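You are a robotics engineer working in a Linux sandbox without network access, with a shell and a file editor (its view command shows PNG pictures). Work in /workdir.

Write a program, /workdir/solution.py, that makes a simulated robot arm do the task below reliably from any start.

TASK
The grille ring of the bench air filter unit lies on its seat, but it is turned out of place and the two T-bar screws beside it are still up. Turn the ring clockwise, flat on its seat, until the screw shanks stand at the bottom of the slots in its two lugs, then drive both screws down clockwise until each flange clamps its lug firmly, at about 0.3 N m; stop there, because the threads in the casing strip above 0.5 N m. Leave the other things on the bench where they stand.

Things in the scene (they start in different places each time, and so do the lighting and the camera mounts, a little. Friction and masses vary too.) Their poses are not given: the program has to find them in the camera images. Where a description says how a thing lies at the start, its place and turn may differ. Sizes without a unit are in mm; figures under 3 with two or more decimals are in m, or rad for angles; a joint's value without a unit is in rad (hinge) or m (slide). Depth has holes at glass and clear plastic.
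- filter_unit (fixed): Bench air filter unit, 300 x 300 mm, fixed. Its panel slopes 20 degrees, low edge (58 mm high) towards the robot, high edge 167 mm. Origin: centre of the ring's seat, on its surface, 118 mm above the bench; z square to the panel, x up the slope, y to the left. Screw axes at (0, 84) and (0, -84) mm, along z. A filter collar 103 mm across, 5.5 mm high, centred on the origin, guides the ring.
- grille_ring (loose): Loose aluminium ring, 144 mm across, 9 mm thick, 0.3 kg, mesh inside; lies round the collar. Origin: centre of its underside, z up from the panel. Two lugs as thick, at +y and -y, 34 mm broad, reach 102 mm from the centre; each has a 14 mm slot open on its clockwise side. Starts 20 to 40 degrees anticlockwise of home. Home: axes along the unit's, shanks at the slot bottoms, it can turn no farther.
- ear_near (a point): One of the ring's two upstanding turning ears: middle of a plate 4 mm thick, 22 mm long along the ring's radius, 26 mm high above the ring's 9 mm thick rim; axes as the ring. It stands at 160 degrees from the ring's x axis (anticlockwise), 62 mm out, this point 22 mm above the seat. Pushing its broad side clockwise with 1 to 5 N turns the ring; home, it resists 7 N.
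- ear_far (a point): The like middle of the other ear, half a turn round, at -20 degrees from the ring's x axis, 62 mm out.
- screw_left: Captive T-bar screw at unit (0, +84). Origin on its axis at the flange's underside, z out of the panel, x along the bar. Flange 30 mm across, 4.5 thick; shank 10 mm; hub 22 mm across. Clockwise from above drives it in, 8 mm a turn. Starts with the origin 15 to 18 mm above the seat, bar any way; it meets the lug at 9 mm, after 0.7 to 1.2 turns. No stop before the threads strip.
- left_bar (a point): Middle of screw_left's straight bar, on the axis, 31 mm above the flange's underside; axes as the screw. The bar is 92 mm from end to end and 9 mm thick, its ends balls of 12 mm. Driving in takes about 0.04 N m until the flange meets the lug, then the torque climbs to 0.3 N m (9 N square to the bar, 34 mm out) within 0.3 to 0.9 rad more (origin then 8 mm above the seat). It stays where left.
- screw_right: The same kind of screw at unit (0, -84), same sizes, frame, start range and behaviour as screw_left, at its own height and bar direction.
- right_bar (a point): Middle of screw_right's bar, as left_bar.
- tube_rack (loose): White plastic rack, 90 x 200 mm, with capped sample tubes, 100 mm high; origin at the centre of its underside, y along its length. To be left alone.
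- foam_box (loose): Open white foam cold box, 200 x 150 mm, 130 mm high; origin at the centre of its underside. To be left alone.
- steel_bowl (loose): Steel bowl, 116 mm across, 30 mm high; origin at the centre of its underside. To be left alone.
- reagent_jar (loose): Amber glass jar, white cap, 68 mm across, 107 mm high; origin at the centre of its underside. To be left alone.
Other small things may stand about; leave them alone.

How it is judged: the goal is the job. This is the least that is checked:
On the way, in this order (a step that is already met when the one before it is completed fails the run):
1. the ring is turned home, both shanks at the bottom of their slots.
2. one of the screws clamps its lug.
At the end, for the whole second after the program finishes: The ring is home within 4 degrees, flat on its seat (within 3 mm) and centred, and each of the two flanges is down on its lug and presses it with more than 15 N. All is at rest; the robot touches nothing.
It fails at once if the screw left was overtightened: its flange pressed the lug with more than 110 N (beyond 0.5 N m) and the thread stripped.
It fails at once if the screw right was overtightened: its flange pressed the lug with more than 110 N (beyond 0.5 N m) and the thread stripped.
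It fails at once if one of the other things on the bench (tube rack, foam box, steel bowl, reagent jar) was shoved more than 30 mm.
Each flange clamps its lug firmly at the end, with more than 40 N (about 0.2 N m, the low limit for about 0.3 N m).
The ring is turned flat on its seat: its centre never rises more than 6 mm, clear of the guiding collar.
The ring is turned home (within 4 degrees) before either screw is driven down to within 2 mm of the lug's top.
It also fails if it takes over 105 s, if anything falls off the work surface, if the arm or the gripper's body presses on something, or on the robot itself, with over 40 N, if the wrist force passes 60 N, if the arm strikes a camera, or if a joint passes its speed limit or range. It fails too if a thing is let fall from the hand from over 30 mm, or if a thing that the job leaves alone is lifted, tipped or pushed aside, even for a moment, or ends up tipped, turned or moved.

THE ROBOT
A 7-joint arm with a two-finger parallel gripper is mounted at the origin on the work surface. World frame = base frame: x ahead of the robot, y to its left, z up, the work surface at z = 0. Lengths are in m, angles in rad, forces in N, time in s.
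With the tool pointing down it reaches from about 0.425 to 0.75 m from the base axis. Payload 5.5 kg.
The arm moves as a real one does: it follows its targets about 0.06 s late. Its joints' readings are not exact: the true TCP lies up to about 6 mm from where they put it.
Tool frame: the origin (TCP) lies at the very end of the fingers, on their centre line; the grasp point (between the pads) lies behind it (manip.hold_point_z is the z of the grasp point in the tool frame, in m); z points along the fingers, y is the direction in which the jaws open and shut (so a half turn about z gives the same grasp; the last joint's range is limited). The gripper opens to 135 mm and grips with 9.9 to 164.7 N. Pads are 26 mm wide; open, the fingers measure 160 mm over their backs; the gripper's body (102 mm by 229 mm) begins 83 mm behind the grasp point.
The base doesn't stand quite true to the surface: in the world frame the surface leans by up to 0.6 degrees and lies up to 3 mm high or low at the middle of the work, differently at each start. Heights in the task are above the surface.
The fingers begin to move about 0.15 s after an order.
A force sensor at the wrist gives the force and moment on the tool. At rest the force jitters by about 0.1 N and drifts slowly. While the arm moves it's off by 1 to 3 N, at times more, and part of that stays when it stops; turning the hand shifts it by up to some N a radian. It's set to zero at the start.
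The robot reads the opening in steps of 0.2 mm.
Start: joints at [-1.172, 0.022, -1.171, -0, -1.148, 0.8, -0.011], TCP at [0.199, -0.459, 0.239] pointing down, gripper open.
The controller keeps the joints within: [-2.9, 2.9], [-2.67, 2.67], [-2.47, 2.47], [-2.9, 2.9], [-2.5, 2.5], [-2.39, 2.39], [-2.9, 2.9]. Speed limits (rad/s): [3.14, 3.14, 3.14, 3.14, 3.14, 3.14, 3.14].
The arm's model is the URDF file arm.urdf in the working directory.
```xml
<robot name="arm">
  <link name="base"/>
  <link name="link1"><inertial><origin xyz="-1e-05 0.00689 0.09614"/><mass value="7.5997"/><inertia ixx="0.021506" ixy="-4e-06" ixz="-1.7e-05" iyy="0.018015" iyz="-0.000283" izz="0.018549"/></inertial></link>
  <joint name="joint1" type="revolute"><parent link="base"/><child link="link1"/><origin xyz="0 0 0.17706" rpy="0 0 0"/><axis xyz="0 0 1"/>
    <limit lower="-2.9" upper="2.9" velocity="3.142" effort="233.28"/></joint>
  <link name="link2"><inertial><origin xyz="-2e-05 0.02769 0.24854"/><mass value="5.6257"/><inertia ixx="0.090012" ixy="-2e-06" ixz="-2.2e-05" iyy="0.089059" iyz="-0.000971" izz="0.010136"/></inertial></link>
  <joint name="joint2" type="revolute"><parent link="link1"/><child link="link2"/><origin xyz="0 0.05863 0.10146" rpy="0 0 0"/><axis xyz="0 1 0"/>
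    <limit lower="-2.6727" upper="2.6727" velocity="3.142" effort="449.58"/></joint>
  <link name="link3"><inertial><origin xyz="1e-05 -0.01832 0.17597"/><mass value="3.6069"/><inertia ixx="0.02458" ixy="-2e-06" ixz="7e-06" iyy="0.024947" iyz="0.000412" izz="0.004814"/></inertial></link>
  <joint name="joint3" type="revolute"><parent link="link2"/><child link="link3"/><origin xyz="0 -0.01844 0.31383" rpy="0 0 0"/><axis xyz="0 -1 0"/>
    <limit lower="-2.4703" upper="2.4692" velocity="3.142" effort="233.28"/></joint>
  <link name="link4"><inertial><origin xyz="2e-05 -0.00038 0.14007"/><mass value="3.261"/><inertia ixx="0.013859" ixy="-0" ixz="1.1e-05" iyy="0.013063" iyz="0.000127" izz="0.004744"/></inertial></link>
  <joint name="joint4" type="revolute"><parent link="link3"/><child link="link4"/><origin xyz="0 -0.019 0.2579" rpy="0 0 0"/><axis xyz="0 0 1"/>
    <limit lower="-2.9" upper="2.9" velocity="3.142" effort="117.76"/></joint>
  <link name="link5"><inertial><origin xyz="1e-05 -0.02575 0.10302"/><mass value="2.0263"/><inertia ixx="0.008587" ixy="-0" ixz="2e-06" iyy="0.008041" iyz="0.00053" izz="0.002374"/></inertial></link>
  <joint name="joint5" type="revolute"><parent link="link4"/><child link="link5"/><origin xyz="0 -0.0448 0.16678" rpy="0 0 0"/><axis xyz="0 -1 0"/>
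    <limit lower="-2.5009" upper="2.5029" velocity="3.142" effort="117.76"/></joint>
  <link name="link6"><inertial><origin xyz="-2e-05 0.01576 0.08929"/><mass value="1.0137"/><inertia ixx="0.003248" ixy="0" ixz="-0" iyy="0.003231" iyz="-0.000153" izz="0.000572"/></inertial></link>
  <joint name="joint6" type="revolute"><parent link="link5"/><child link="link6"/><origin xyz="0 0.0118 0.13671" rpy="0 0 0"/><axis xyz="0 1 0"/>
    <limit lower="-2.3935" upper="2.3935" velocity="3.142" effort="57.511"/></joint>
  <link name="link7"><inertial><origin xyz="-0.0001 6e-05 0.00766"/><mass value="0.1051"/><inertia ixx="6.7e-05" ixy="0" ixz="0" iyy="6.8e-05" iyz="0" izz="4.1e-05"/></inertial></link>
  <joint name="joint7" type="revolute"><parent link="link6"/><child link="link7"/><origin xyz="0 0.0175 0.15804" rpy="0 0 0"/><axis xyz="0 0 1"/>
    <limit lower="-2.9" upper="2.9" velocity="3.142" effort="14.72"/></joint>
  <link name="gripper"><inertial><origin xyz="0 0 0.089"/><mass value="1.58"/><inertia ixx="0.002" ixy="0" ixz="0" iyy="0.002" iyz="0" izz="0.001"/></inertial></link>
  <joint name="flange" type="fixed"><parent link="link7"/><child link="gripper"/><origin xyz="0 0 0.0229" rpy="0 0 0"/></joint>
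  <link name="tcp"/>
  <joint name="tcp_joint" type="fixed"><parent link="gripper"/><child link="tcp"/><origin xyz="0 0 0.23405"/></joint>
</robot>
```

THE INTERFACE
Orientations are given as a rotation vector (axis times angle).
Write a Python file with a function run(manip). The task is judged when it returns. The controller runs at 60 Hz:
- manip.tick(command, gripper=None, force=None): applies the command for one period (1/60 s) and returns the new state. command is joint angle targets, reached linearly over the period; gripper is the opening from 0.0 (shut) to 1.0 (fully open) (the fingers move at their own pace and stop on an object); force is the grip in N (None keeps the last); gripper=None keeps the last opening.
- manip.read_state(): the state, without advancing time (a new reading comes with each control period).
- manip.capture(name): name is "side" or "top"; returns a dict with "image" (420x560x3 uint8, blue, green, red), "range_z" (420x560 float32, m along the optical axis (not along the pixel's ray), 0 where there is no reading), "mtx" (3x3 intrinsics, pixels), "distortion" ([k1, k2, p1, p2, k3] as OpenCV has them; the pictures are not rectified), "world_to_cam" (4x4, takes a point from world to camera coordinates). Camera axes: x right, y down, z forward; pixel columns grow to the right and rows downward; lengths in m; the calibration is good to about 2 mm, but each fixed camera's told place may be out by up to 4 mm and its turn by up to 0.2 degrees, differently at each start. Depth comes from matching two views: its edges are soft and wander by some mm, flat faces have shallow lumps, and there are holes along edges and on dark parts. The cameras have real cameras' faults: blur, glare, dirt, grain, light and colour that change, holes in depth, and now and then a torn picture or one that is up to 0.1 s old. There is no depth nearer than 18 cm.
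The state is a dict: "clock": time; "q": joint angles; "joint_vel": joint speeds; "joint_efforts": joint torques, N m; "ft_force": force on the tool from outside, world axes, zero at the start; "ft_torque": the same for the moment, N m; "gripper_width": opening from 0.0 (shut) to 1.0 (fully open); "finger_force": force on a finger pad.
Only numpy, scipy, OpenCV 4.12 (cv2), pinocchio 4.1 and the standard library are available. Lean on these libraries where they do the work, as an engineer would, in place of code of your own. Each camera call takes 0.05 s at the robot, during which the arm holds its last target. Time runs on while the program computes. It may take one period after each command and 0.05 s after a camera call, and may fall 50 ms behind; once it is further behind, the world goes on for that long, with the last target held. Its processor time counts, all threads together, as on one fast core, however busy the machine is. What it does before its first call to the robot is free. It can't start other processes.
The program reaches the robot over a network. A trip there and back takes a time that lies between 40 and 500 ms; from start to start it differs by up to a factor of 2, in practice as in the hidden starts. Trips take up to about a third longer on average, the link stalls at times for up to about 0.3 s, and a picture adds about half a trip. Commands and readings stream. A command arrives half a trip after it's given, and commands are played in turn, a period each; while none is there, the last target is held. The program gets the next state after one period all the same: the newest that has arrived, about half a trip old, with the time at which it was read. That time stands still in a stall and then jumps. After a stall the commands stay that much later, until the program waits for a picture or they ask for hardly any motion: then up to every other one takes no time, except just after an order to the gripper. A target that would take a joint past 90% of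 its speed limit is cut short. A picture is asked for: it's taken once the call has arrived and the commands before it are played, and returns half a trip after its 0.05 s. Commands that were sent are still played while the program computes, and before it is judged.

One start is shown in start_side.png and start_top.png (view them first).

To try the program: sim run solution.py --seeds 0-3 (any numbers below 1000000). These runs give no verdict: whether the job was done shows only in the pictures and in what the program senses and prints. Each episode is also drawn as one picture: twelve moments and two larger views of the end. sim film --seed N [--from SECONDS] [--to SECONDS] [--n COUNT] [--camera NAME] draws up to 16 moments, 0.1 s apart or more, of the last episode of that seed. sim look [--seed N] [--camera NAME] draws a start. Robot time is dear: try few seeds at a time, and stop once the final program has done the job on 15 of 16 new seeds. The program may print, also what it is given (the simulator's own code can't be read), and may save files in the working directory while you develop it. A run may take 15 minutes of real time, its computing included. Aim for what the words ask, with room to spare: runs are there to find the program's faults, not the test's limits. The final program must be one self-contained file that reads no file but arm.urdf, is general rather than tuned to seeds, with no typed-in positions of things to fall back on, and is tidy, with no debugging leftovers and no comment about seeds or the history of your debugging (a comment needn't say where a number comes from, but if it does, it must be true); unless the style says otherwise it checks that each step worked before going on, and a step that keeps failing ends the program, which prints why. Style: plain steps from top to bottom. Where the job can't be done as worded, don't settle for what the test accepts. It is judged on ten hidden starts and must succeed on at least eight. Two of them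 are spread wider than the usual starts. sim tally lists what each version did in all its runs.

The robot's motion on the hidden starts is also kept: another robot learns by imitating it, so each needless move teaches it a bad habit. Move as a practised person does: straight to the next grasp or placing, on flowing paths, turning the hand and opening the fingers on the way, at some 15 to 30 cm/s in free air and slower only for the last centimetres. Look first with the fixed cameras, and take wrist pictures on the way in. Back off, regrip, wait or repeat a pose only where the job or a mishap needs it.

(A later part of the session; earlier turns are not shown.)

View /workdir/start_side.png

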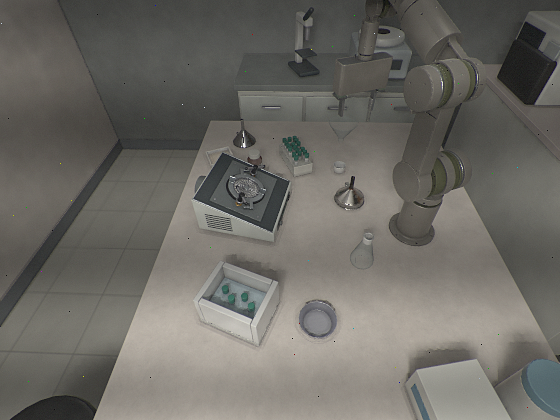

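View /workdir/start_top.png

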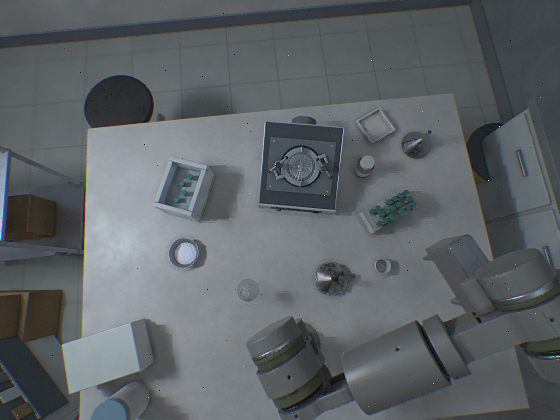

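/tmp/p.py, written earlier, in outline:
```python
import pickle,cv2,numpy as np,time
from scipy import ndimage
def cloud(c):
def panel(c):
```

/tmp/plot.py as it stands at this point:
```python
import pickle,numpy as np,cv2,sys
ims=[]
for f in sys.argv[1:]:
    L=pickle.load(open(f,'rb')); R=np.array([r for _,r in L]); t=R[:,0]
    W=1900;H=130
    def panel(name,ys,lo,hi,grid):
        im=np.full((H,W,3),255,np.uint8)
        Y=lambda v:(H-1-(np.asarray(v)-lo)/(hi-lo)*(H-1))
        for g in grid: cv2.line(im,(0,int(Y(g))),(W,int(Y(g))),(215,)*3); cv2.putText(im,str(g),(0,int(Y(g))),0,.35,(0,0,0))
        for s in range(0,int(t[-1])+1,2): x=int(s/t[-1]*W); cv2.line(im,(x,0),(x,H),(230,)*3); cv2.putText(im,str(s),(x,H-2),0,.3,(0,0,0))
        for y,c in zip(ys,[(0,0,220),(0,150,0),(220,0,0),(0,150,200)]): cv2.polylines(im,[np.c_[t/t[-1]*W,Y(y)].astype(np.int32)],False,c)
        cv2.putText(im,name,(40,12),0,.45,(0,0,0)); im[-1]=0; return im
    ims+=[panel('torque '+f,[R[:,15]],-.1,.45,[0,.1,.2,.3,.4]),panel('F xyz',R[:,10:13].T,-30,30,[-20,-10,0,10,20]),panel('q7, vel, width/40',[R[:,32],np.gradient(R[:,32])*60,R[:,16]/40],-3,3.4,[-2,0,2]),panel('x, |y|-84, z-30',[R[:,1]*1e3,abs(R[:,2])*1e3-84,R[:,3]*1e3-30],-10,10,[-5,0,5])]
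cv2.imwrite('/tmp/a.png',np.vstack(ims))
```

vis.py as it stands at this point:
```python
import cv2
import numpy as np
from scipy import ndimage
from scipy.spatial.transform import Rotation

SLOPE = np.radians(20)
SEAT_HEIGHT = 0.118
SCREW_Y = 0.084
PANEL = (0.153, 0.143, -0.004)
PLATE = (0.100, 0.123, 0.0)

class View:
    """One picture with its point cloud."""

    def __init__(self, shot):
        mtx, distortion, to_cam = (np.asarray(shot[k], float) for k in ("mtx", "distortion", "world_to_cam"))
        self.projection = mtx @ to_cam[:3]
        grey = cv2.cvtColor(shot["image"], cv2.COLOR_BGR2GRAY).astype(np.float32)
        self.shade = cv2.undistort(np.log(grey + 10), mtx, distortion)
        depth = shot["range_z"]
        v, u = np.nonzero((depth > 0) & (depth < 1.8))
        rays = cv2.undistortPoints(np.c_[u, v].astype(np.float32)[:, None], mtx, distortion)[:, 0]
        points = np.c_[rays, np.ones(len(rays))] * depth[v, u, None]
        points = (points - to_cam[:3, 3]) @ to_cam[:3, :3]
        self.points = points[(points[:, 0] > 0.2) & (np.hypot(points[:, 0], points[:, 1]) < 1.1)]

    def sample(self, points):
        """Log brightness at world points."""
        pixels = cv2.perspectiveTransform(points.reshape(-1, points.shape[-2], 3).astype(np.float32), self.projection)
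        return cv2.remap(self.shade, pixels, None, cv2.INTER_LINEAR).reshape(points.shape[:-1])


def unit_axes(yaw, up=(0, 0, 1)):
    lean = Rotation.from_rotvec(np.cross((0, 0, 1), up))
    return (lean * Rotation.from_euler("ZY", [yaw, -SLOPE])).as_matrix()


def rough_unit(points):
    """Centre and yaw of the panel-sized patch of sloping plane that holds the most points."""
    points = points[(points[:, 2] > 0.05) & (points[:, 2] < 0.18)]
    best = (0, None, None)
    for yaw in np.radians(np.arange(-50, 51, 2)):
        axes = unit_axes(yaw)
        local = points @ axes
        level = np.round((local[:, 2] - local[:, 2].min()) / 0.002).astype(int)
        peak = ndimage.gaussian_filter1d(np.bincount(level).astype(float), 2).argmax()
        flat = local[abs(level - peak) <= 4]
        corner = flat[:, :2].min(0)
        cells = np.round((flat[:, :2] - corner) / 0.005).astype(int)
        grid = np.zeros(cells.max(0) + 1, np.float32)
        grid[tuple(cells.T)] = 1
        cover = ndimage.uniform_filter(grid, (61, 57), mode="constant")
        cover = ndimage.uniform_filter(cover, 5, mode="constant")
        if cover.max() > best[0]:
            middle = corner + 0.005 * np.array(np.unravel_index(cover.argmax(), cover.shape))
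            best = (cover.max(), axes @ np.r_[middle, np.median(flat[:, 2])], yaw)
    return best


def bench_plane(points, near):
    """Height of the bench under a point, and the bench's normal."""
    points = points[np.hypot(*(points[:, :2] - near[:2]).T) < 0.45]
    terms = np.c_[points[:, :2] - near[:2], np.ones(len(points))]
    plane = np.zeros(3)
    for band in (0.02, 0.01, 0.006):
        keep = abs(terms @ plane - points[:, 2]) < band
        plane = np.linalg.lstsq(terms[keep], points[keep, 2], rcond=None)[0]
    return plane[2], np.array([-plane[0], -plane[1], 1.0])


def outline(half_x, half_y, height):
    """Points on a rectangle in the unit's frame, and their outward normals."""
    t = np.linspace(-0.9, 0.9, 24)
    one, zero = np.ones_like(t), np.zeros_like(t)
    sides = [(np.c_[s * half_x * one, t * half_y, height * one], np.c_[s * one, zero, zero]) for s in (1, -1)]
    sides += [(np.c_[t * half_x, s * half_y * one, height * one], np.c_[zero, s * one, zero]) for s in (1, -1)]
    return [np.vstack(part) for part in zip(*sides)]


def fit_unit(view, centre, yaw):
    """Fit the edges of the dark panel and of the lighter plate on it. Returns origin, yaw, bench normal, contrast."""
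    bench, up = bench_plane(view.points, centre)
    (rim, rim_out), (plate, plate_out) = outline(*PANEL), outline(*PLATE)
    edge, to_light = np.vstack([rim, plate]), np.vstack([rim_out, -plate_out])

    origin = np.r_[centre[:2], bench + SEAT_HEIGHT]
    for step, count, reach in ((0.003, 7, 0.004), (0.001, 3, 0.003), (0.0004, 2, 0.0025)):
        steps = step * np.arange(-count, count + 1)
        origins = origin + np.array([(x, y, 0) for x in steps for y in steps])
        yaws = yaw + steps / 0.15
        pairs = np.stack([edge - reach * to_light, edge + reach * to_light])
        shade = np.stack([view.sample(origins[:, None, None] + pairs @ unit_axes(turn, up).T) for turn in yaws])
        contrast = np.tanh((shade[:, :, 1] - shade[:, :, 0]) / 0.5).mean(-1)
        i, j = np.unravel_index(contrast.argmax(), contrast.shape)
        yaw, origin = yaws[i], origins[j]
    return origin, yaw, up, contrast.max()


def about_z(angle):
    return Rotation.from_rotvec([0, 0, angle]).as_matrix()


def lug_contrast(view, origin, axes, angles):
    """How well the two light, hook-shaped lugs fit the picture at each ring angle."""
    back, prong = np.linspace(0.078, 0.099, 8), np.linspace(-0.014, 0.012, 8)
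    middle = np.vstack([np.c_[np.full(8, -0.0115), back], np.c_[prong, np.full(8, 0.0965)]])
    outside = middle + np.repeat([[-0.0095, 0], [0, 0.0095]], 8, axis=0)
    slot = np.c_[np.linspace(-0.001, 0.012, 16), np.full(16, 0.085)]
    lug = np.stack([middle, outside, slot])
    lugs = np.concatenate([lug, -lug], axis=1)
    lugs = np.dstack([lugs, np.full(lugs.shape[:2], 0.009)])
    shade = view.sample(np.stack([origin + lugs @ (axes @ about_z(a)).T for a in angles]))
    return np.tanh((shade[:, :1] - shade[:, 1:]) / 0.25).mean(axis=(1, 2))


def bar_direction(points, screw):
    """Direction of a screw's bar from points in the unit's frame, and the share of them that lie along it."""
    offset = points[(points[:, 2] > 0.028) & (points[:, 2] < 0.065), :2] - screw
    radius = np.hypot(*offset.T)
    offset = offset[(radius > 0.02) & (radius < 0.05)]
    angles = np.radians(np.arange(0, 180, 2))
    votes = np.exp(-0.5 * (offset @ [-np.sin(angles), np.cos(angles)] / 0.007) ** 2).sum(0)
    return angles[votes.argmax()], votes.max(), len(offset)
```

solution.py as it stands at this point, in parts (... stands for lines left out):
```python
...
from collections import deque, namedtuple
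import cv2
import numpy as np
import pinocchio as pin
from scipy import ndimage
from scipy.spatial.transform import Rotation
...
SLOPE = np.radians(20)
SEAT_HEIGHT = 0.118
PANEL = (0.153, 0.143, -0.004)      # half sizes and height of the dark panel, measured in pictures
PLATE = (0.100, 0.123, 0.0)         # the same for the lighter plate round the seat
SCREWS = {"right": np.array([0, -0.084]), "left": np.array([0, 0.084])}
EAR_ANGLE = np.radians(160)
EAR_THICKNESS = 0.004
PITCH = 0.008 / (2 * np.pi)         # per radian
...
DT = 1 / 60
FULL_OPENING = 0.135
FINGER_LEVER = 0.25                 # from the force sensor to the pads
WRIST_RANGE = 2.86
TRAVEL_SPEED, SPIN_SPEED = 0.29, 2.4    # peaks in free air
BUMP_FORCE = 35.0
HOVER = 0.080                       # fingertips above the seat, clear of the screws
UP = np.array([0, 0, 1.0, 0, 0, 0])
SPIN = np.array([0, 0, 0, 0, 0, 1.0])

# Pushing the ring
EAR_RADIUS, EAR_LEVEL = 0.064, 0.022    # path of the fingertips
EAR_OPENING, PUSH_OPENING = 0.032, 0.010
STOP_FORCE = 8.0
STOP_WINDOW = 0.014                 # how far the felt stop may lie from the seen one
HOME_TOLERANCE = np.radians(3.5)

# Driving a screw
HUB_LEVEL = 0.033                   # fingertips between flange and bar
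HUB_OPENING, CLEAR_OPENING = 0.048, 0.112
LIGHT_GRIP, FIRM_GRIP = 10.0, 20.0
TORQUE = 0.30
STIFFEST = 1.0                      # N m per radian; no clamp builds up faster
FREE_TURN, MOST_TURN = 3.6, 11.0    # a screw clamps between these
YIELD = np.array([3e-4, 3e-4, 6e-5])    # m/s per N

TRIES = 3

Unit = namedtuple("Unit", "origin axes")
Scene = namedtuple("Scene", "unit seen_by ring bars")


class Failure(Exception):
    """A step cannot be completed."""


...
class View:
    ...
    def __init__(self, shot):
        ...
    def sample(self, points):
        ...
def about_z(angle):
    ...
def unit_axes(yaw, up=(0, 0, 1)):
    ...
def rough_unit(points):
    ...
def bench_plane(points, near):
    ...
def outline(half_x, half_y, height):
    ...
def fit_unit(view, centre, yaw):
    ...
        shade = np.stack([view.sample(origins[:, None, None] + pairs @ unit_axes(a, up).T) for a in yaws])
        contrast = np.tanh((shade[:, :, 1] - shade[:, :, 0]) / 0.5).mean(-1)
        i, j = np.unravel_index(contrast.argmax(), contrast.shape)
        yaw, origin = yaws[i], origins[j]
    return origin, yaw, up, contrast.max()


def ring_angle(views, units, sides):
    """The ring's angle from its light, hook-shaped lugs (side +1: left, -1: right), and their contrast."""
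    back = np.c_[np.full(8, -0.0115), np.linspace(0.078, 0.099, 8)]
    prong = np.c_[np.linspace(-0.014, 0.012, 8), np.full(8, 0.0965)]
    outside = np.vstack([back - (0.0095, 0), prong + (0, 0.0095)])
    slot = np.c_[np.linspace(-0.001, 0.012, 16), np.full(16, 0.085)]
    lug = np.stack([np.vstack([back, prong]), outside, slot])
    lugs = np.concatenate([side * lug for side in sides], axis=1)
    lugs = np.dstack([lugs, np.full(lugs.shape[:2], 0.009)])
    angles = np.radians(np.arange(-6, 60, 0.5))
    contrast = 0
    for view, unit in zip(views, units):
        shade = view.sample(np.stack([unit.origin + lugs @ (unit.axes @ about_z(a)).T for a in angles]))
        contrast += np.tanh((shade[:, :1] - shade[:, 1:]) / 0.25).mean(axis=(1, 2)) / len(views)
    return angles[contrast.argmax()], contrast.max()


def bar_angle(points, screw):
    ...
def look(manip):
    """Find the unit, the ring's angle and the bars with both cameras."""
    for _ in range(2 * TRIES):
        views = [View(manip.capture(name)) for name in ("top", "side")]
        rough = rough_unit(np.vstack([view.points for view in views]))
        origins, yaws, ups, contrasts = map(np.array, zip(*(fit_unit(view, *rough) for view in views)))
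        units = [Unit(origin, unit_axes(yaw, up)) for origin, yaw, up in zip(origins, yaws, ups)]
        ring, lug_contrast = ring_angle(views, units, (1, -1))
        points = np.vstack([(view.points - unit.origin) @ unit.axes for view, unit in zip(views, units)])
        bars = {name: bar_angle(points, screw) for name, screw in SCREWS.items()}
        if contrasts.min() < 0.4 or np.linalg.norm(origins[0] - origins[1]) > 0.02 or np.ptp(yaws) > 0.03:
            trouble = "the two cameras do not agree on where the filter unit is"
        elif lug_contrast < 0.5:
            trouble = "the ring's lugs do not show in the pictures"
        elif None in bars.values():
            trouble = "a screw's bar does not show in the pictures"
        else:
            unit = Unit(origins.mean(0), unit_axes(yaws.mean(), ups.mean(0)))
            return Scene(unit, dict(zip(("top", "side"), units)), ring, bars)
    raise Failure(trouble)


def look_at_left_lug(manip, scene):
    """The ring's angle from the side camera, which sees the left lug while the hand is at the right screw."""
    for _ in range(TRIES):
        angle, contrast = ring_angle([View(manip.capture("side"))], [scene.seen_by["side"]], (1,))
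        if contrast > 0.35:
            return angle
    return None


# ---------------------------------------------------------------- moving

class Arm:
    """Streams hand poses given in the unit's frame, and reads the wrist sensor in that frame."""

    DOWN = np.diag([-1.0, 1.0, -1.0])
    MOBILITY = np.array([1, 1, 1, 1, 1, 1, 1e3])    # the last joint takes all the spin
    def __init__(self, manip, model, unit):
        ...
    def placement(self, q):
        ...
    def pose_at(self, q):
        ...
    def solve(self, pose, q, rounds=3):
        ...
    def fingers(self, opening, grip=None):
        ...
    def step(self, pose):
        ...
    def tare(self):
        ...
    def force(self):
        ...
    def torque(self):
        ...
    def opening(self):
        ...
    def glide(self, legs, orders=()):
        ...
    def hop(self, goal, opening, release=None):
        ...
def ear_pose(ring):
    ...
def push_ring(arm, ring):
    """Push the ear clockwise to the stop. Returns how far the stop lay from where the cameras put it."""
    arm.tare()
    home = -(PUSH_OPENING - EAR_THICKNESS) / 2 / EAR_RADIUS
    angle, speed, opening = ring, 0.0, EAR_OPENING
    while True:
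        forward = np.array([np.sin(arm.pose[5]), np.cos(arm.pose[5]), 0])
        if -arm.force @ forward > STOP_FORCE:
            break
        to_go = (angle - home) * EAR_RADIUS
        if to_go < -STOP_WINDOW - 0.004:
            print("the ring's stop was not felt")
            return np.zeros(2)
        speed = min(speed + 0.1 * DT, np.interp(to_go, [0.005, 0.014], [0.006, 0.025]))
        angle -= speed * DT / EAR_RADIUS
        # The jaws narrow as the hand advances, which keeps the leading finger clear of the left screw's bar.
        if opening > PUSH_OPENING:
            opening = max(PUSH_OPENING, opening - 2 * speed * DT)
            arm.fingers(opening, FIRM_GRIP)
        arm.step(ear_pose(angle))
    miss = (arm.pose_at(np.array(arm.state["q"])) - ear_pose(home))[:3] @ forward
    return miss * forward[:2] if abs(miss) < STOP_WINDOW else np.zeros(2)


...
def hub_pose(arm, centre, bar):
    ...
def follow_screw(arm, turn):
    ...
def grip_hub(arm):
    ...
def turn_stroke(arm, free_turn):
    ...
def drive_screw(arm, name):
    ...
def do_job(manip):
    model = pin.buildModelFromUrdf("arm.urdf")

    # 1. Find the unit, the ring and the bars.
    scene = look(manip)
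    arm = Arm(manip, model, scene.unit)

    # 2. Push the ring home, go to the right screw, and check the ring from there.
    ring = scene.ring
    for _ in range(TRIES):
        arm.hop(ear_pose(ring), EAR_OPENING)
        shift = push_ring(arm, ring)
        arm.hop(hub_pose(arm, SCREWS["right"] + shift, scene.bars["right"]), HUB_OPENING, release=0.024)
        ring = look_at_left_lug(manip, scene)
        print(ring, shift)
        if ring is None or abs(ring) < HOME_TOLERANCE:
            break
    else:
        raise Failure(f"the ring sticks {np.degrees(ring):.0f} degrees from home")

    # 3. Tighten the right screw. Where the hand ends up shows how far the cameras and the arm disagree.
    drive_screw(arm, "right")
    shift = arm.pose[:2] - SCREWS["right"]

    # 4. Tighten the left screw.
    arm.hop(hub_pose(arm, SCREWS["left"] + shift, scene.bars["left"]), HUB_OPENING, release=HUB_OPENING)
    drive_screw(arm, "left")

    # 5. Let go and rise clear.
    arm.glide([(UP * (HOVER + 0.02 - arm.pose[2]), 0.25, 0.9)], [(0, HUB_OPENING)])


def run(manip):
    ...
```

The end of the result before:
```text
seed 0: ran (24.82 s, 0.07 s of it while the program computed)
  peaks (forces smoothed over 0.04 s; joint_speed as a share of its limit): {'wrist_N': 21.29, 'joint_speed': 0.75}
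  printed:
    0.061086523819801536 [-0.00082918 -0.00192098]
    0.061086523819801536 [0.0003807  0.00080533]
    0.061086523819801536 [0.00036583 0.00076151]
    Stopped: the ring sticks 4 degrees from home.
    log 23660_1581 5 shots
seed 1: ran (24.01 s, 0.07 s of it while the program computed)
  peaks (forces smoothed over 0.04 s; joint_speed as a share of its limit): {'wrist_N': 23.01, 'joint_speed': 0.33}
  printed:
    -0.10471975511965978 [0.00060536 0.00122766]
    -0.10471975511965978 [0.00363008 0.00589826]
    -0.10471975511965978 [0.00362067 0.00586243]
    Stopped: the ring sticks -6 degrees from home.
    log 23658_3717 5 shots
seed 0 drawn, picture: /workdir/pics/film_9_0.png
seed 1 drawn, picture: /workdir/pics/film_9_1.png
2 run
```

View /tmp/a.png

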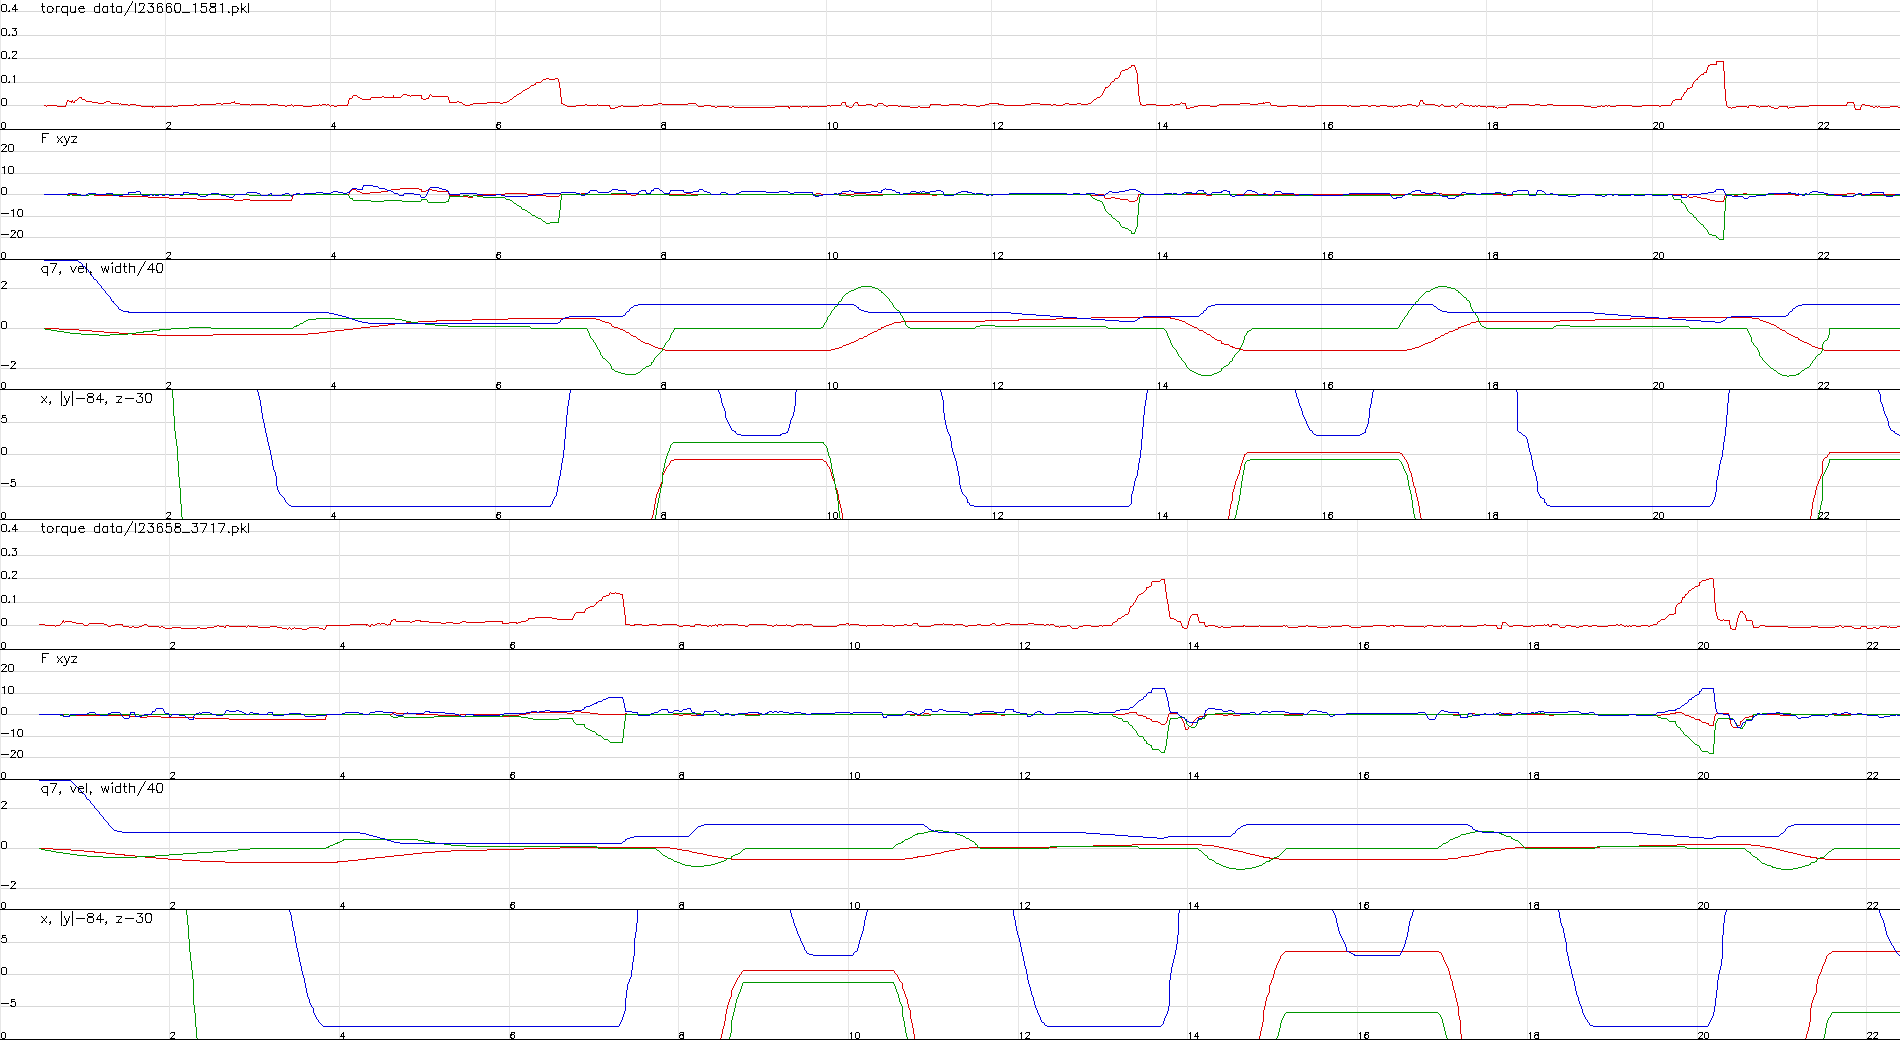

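```bash
cd /workdir; cat > /tmp/h.py <<'E'
import sys; sys.path[:0]=['/workdir','/tmp']
from solution import *
from p import rect
import pickle
class M:
    def __init__(s,S): s.S=iter(S)
    def capture(s,n): return next(s.S)[1]
rows=[]
for f in sys.argv[1:]:
    S=pickle.load(open(f,'rb')); sc=look(M(S)); u=sc.seen_by['side']; r=[]
    for k in (1,2):
        im=cv2.convertScaleAbs(rect(S[k][1],*u,.009,half=.125,res=.0004),alpha=1.6)
        for s in (1,-1):
            pts=np.array([(-17,72),(-17,102),(17,102),(17,91),(-5,91),(-5,77),(17,77)])*s
            cv2.polylines(im,[(312-pts[:,::-1]*2.5).astype(np.int32)],False,(0,0,255))
        r.append(im)
    v=View(S[2][1]); P=(v.points-u.origin)@u.axes; P=P[(abs(P[:,:2])<.12).all(1)]
    im=np.zeros_like(im)
    for p in P: cv2.circle(im,(int(312-p[1]*2500),int(312-p[0]*2500)),3,[int(c) for c in cv2.applyColorMap(np.uint8([[np.clip(p[2]/.05*255,0,255)]]),cv2.COLORMAP_TURBO)[0,0]],-1)
    rows.append(np.hstack(r+[im]))
cv2.imwrite('/tmp/a.png',np.vstack(rows))
E
python3 /tmp/h.py data/p236*.pkl
```

View /tmp/a.png

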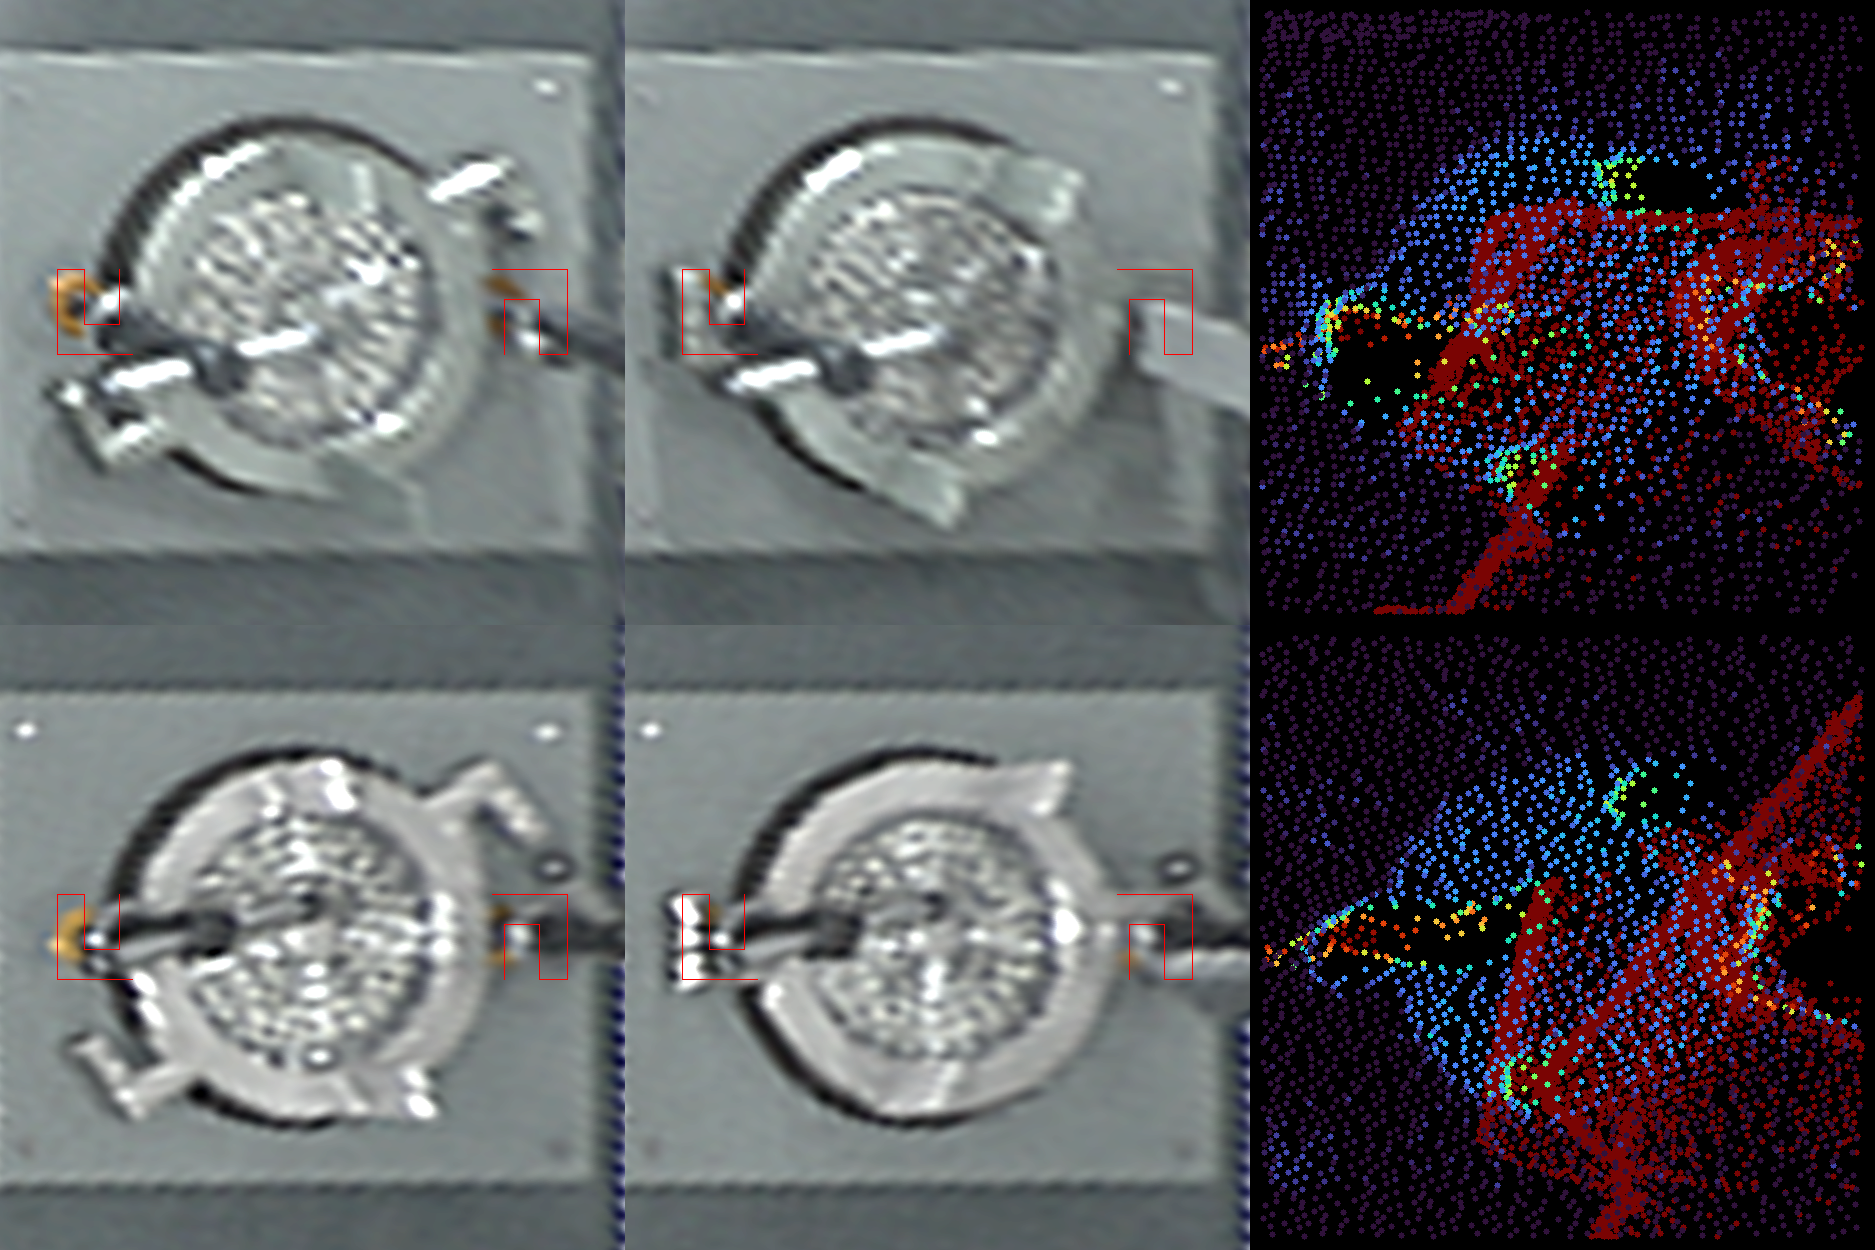

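```bash
cd /workdir; cat > /tmp/e.py <<'E'
import sys,glob; sys.path[:0]=['/workdir','/tmp']
from solution import *
import pickle
class M:
    def __init__(s,S): s.S=iter(S)
    def capture(s,n): return next(s.S)[1]
def ears(v,u,lo=.019):
    P=(v.points-u.origin)@u.axes; r=np.hypot(P[:,0],P[:,1])
    P=P[(r>.05)&(r<.075)&(P[:,2]>lo)&(P[:,2]<.04)]
    a=(np.arctan2(P[:,1],P[:,0])-EAR_ANGLE+np.pi/2)%np.pi-np.pi/2
    out=[]
    for m in (P[:,0]<0,P[:,0]>0):
        b=a[m&(a>-.3)&(a<.95)]; out+=[np.degrees(np.median(b)),len(b)]
    return np.round(out,1)
for s in range(6):
    d=pickle.load(open(f'data/s{s}.pkl','rb')); sc=look(M([(0,d['top'][0]),(0,d['side'][0])]))
    for c in d['side']: e=ears(View(c),sc.seen_by['side']); print(s,np.degrees(sc.ring).round(1),e,((e[0]+e[2])/2-np.degrees(sc.ring)).round(1))
for f in glob.glob('data/p[0-9]*.pkl'):
    S=pickle.load(open(f,'rb')); sc=look(M(S))
    for n,c in S[2:]: e=ears(View(c),sc.seen_by['side']); print(f,e,((e[0]+e[2])/2).round(1))
E
python3 /tmp/e.py
```

```text
0 35.5 [40.3 16.  27.  14. ] -1.9
0 35.5 [38.1 18.  30.8 17. ] -1.0
0 35.5 [39.9 15.  29.7 17. ] -0.7
1 30.5 [27.4  6.  27.  15. ] -3.3
1 30.5 [29.2  9.  24.8 21. ] -3.5
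1 30.5 [30.1  8.  27.9 19. ] -1.5
2 22.0 [23.  16.  18.7 15. ] -1.1
2 22.0 [22.8 17.  17.3 14. ] -1.9
2 22.0 [24.9 13.  18.4 10. ] -0.4
3 24.0 [27.8 15.  20.3 21. ] 0.0
3 24.0 [27.9 11.  18.9 19. ] -0.6
3 24.0 [24.3  8.  17.6 26. ] -3.1
4 23.5 [25.3 17.  21.9 17. ] 0.1
4 23.5 [27.9 14.  22.1 16. ] 1.5
4 23.5 [27.1 18.  21.  19. ] 0.6
5 23.0 [25.2 13.  16.  12. ] -2.4
5 23.0 [24.4 13.  18.2  9. ] -1.7
5 23.0 [24.5 22.  20.1 22. ] -0.7
data/p23660_1581.pkl [ 0.8 15.  -3.5 12. ] -1.4
data/p23660_1581.pkl [ 2.6 18.  -1.5 13. ] 0.6
data/p23660_1581.pkl [ 1.9 13.  -2.6 12. ] -0.4
data/p23658_3717.pkl [ 2.9 15.  -1.5 18. ] 0.7
data/p23658_3717.pkl [ 3.  15.  -3.6 16. ] -0.3
data/p23658_3717.pkl [ 4.1 16.  -0.8 14. ] 1.6
```

```bash
cd /workdir; python3 - <<'E'
s=open('solution.py').read()
a=s.index('def look_at_left_lug'); b=s.index('# ---------------------------------------------------------------- moving')
s=s[:a]+'''def look_at_ears(manip, unit):
    """The ring's angle from its ears in the side camera's depth, or None if they do not show."""
    for _ in range(TRIES):
        points = (View(manip.capture("side")).points - unit.origin) @ unit.axes
        radius = np.hypot(points[:, 0], points[:, 1])
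        points = points[(radius > 0.05) & (radius < 0.075) & (points[:, 2] > 0.019) & (points[:, 2] < 0.04)]
        angles = (np.arctan2(points[:, 1], points[:, 0]) - EAR_ANGLE + np.pi / 2) % np.pi - np.pi / 2
        ears = [angles[(angles > -0.3) & (angles < 0.8) & (side * points[:, 0] > 0)] for side in (1, -1)]
        if min(map(len, ears)) >= 5:
            return np.mean([np.median(ear) for ear in ears])
    return None


'''+s[b:]
s=s.replace('''def ring_angle(views, units, sides):
    """The ring's angle from its light, hook-shaped lugs (side +1: left, -1: right), and their contrast."""''','''def ring_angle(views, units):
    """The ring's angle from its two light, hook-shaped lugs, and their contrast."""''')
s=s.replace("np.concatenate([side * lug for side in sides], axis=1)","np.concatenate([lug, -lug], axis=1)").replace("ring_angle(views, units, (1, -1))","ring_angle(views, units)").replace("np.arange(-6, 60, 0.5)","np.arange(5, 60, 0.5)")
s=s.replace('"unit seen_by ring bars"','"unit unit_from_side ring bars"').replace('dict(zip(("top", "side"), units))','units[1]')
s=s.replace("HOME_TOLERANCE = np.radians(3.5)","HOME_TOLERANCE = np.radians(5)      # for the ears as the side camera sees them")
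s=s.replace('''Returns how far the stop lay from where the cameras put it."""''','''Returns how far it lay from where the cameras put it, or None."""''')
s=s.replace('''            print("the ring's stop was not felt")
            return np.zeros(2)
''','''            return None
''').replace("STOP_WINDOW else np.zeros(2)","STOP_WINDOW else None")
a=s.index("    ring = scene.ring\n"); b=s.index("    # 3. Tighten")
s=s[:a]+'''    ring = scene.ring
    for _ in range(TRIES):
        arm.hop(ear_pose(ring), EAR_OPENING)
        shift = push_ring(arm, ring)
        centre = SCREWS["right"] if shift is None else SCREWS["right"] + shift
        arm.hop(hub_pose(arm, centre, scene.bars["right"]), HUB_OPENING, release=0.024)
        seen = look_at_ears(manip, scene.unit_from_side)
        print(seen, shift)
        if shift is not None and (seen is None or seen < HOME_TOLERANCE):
            break
        if seen is None:
            raise Failure("the ring's stop was not felt, and its ears cannot be seen")
        ring = max(seen, 0.0)
    else:
        raise Failure(f"the ring does not come to its stop (seen {np.degrees(ring):.0f} degrees from home)")

'''+s[b:]
open('solution.py','w').write(s)
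E
cat solution.py devtail.py > dev.py; sim run dev.py --seeds 0-1; python3 /tmp/plot.py $(ls -t data/l[0-9]*.pkl | head -2)
```

View /tmp/a.png

```text
seed 0: ran (37.97 s, 0.07 s of it while the program computed)
  peaks (forces smoothed over 0.04 s; joint_speed as a share of its limit): {'wrist_N': 42.69, 'joint_speed': 0.76}
  printed:
    -0.024152381054864835 [-0.00082918 -0.00192098]
    right screw: 0.30 N m after 0.89 turns
    left screw: 0.31 N m after 1.05 turns
    log 23790_1581 3 shots
seed 1: ran (14.07 s, 0.07 s of it while the program computed)
  peaks (forces smoothed over 0.04 s; joint_speed as a share of its limit): {'wrist_N': 42.36, 'joint_speed': 0.57}
  printed:
    0.011802357788358253 [0.00060536 0.00122766]
    Stopped: the hand ran into something.
    log 23756_3717 3 shots
seed 0 drawn, picture: /workdir/pics/film_11_0.png
seed 1 drawn, picture: /workdir/pics/film_11_1.png
2 run
```

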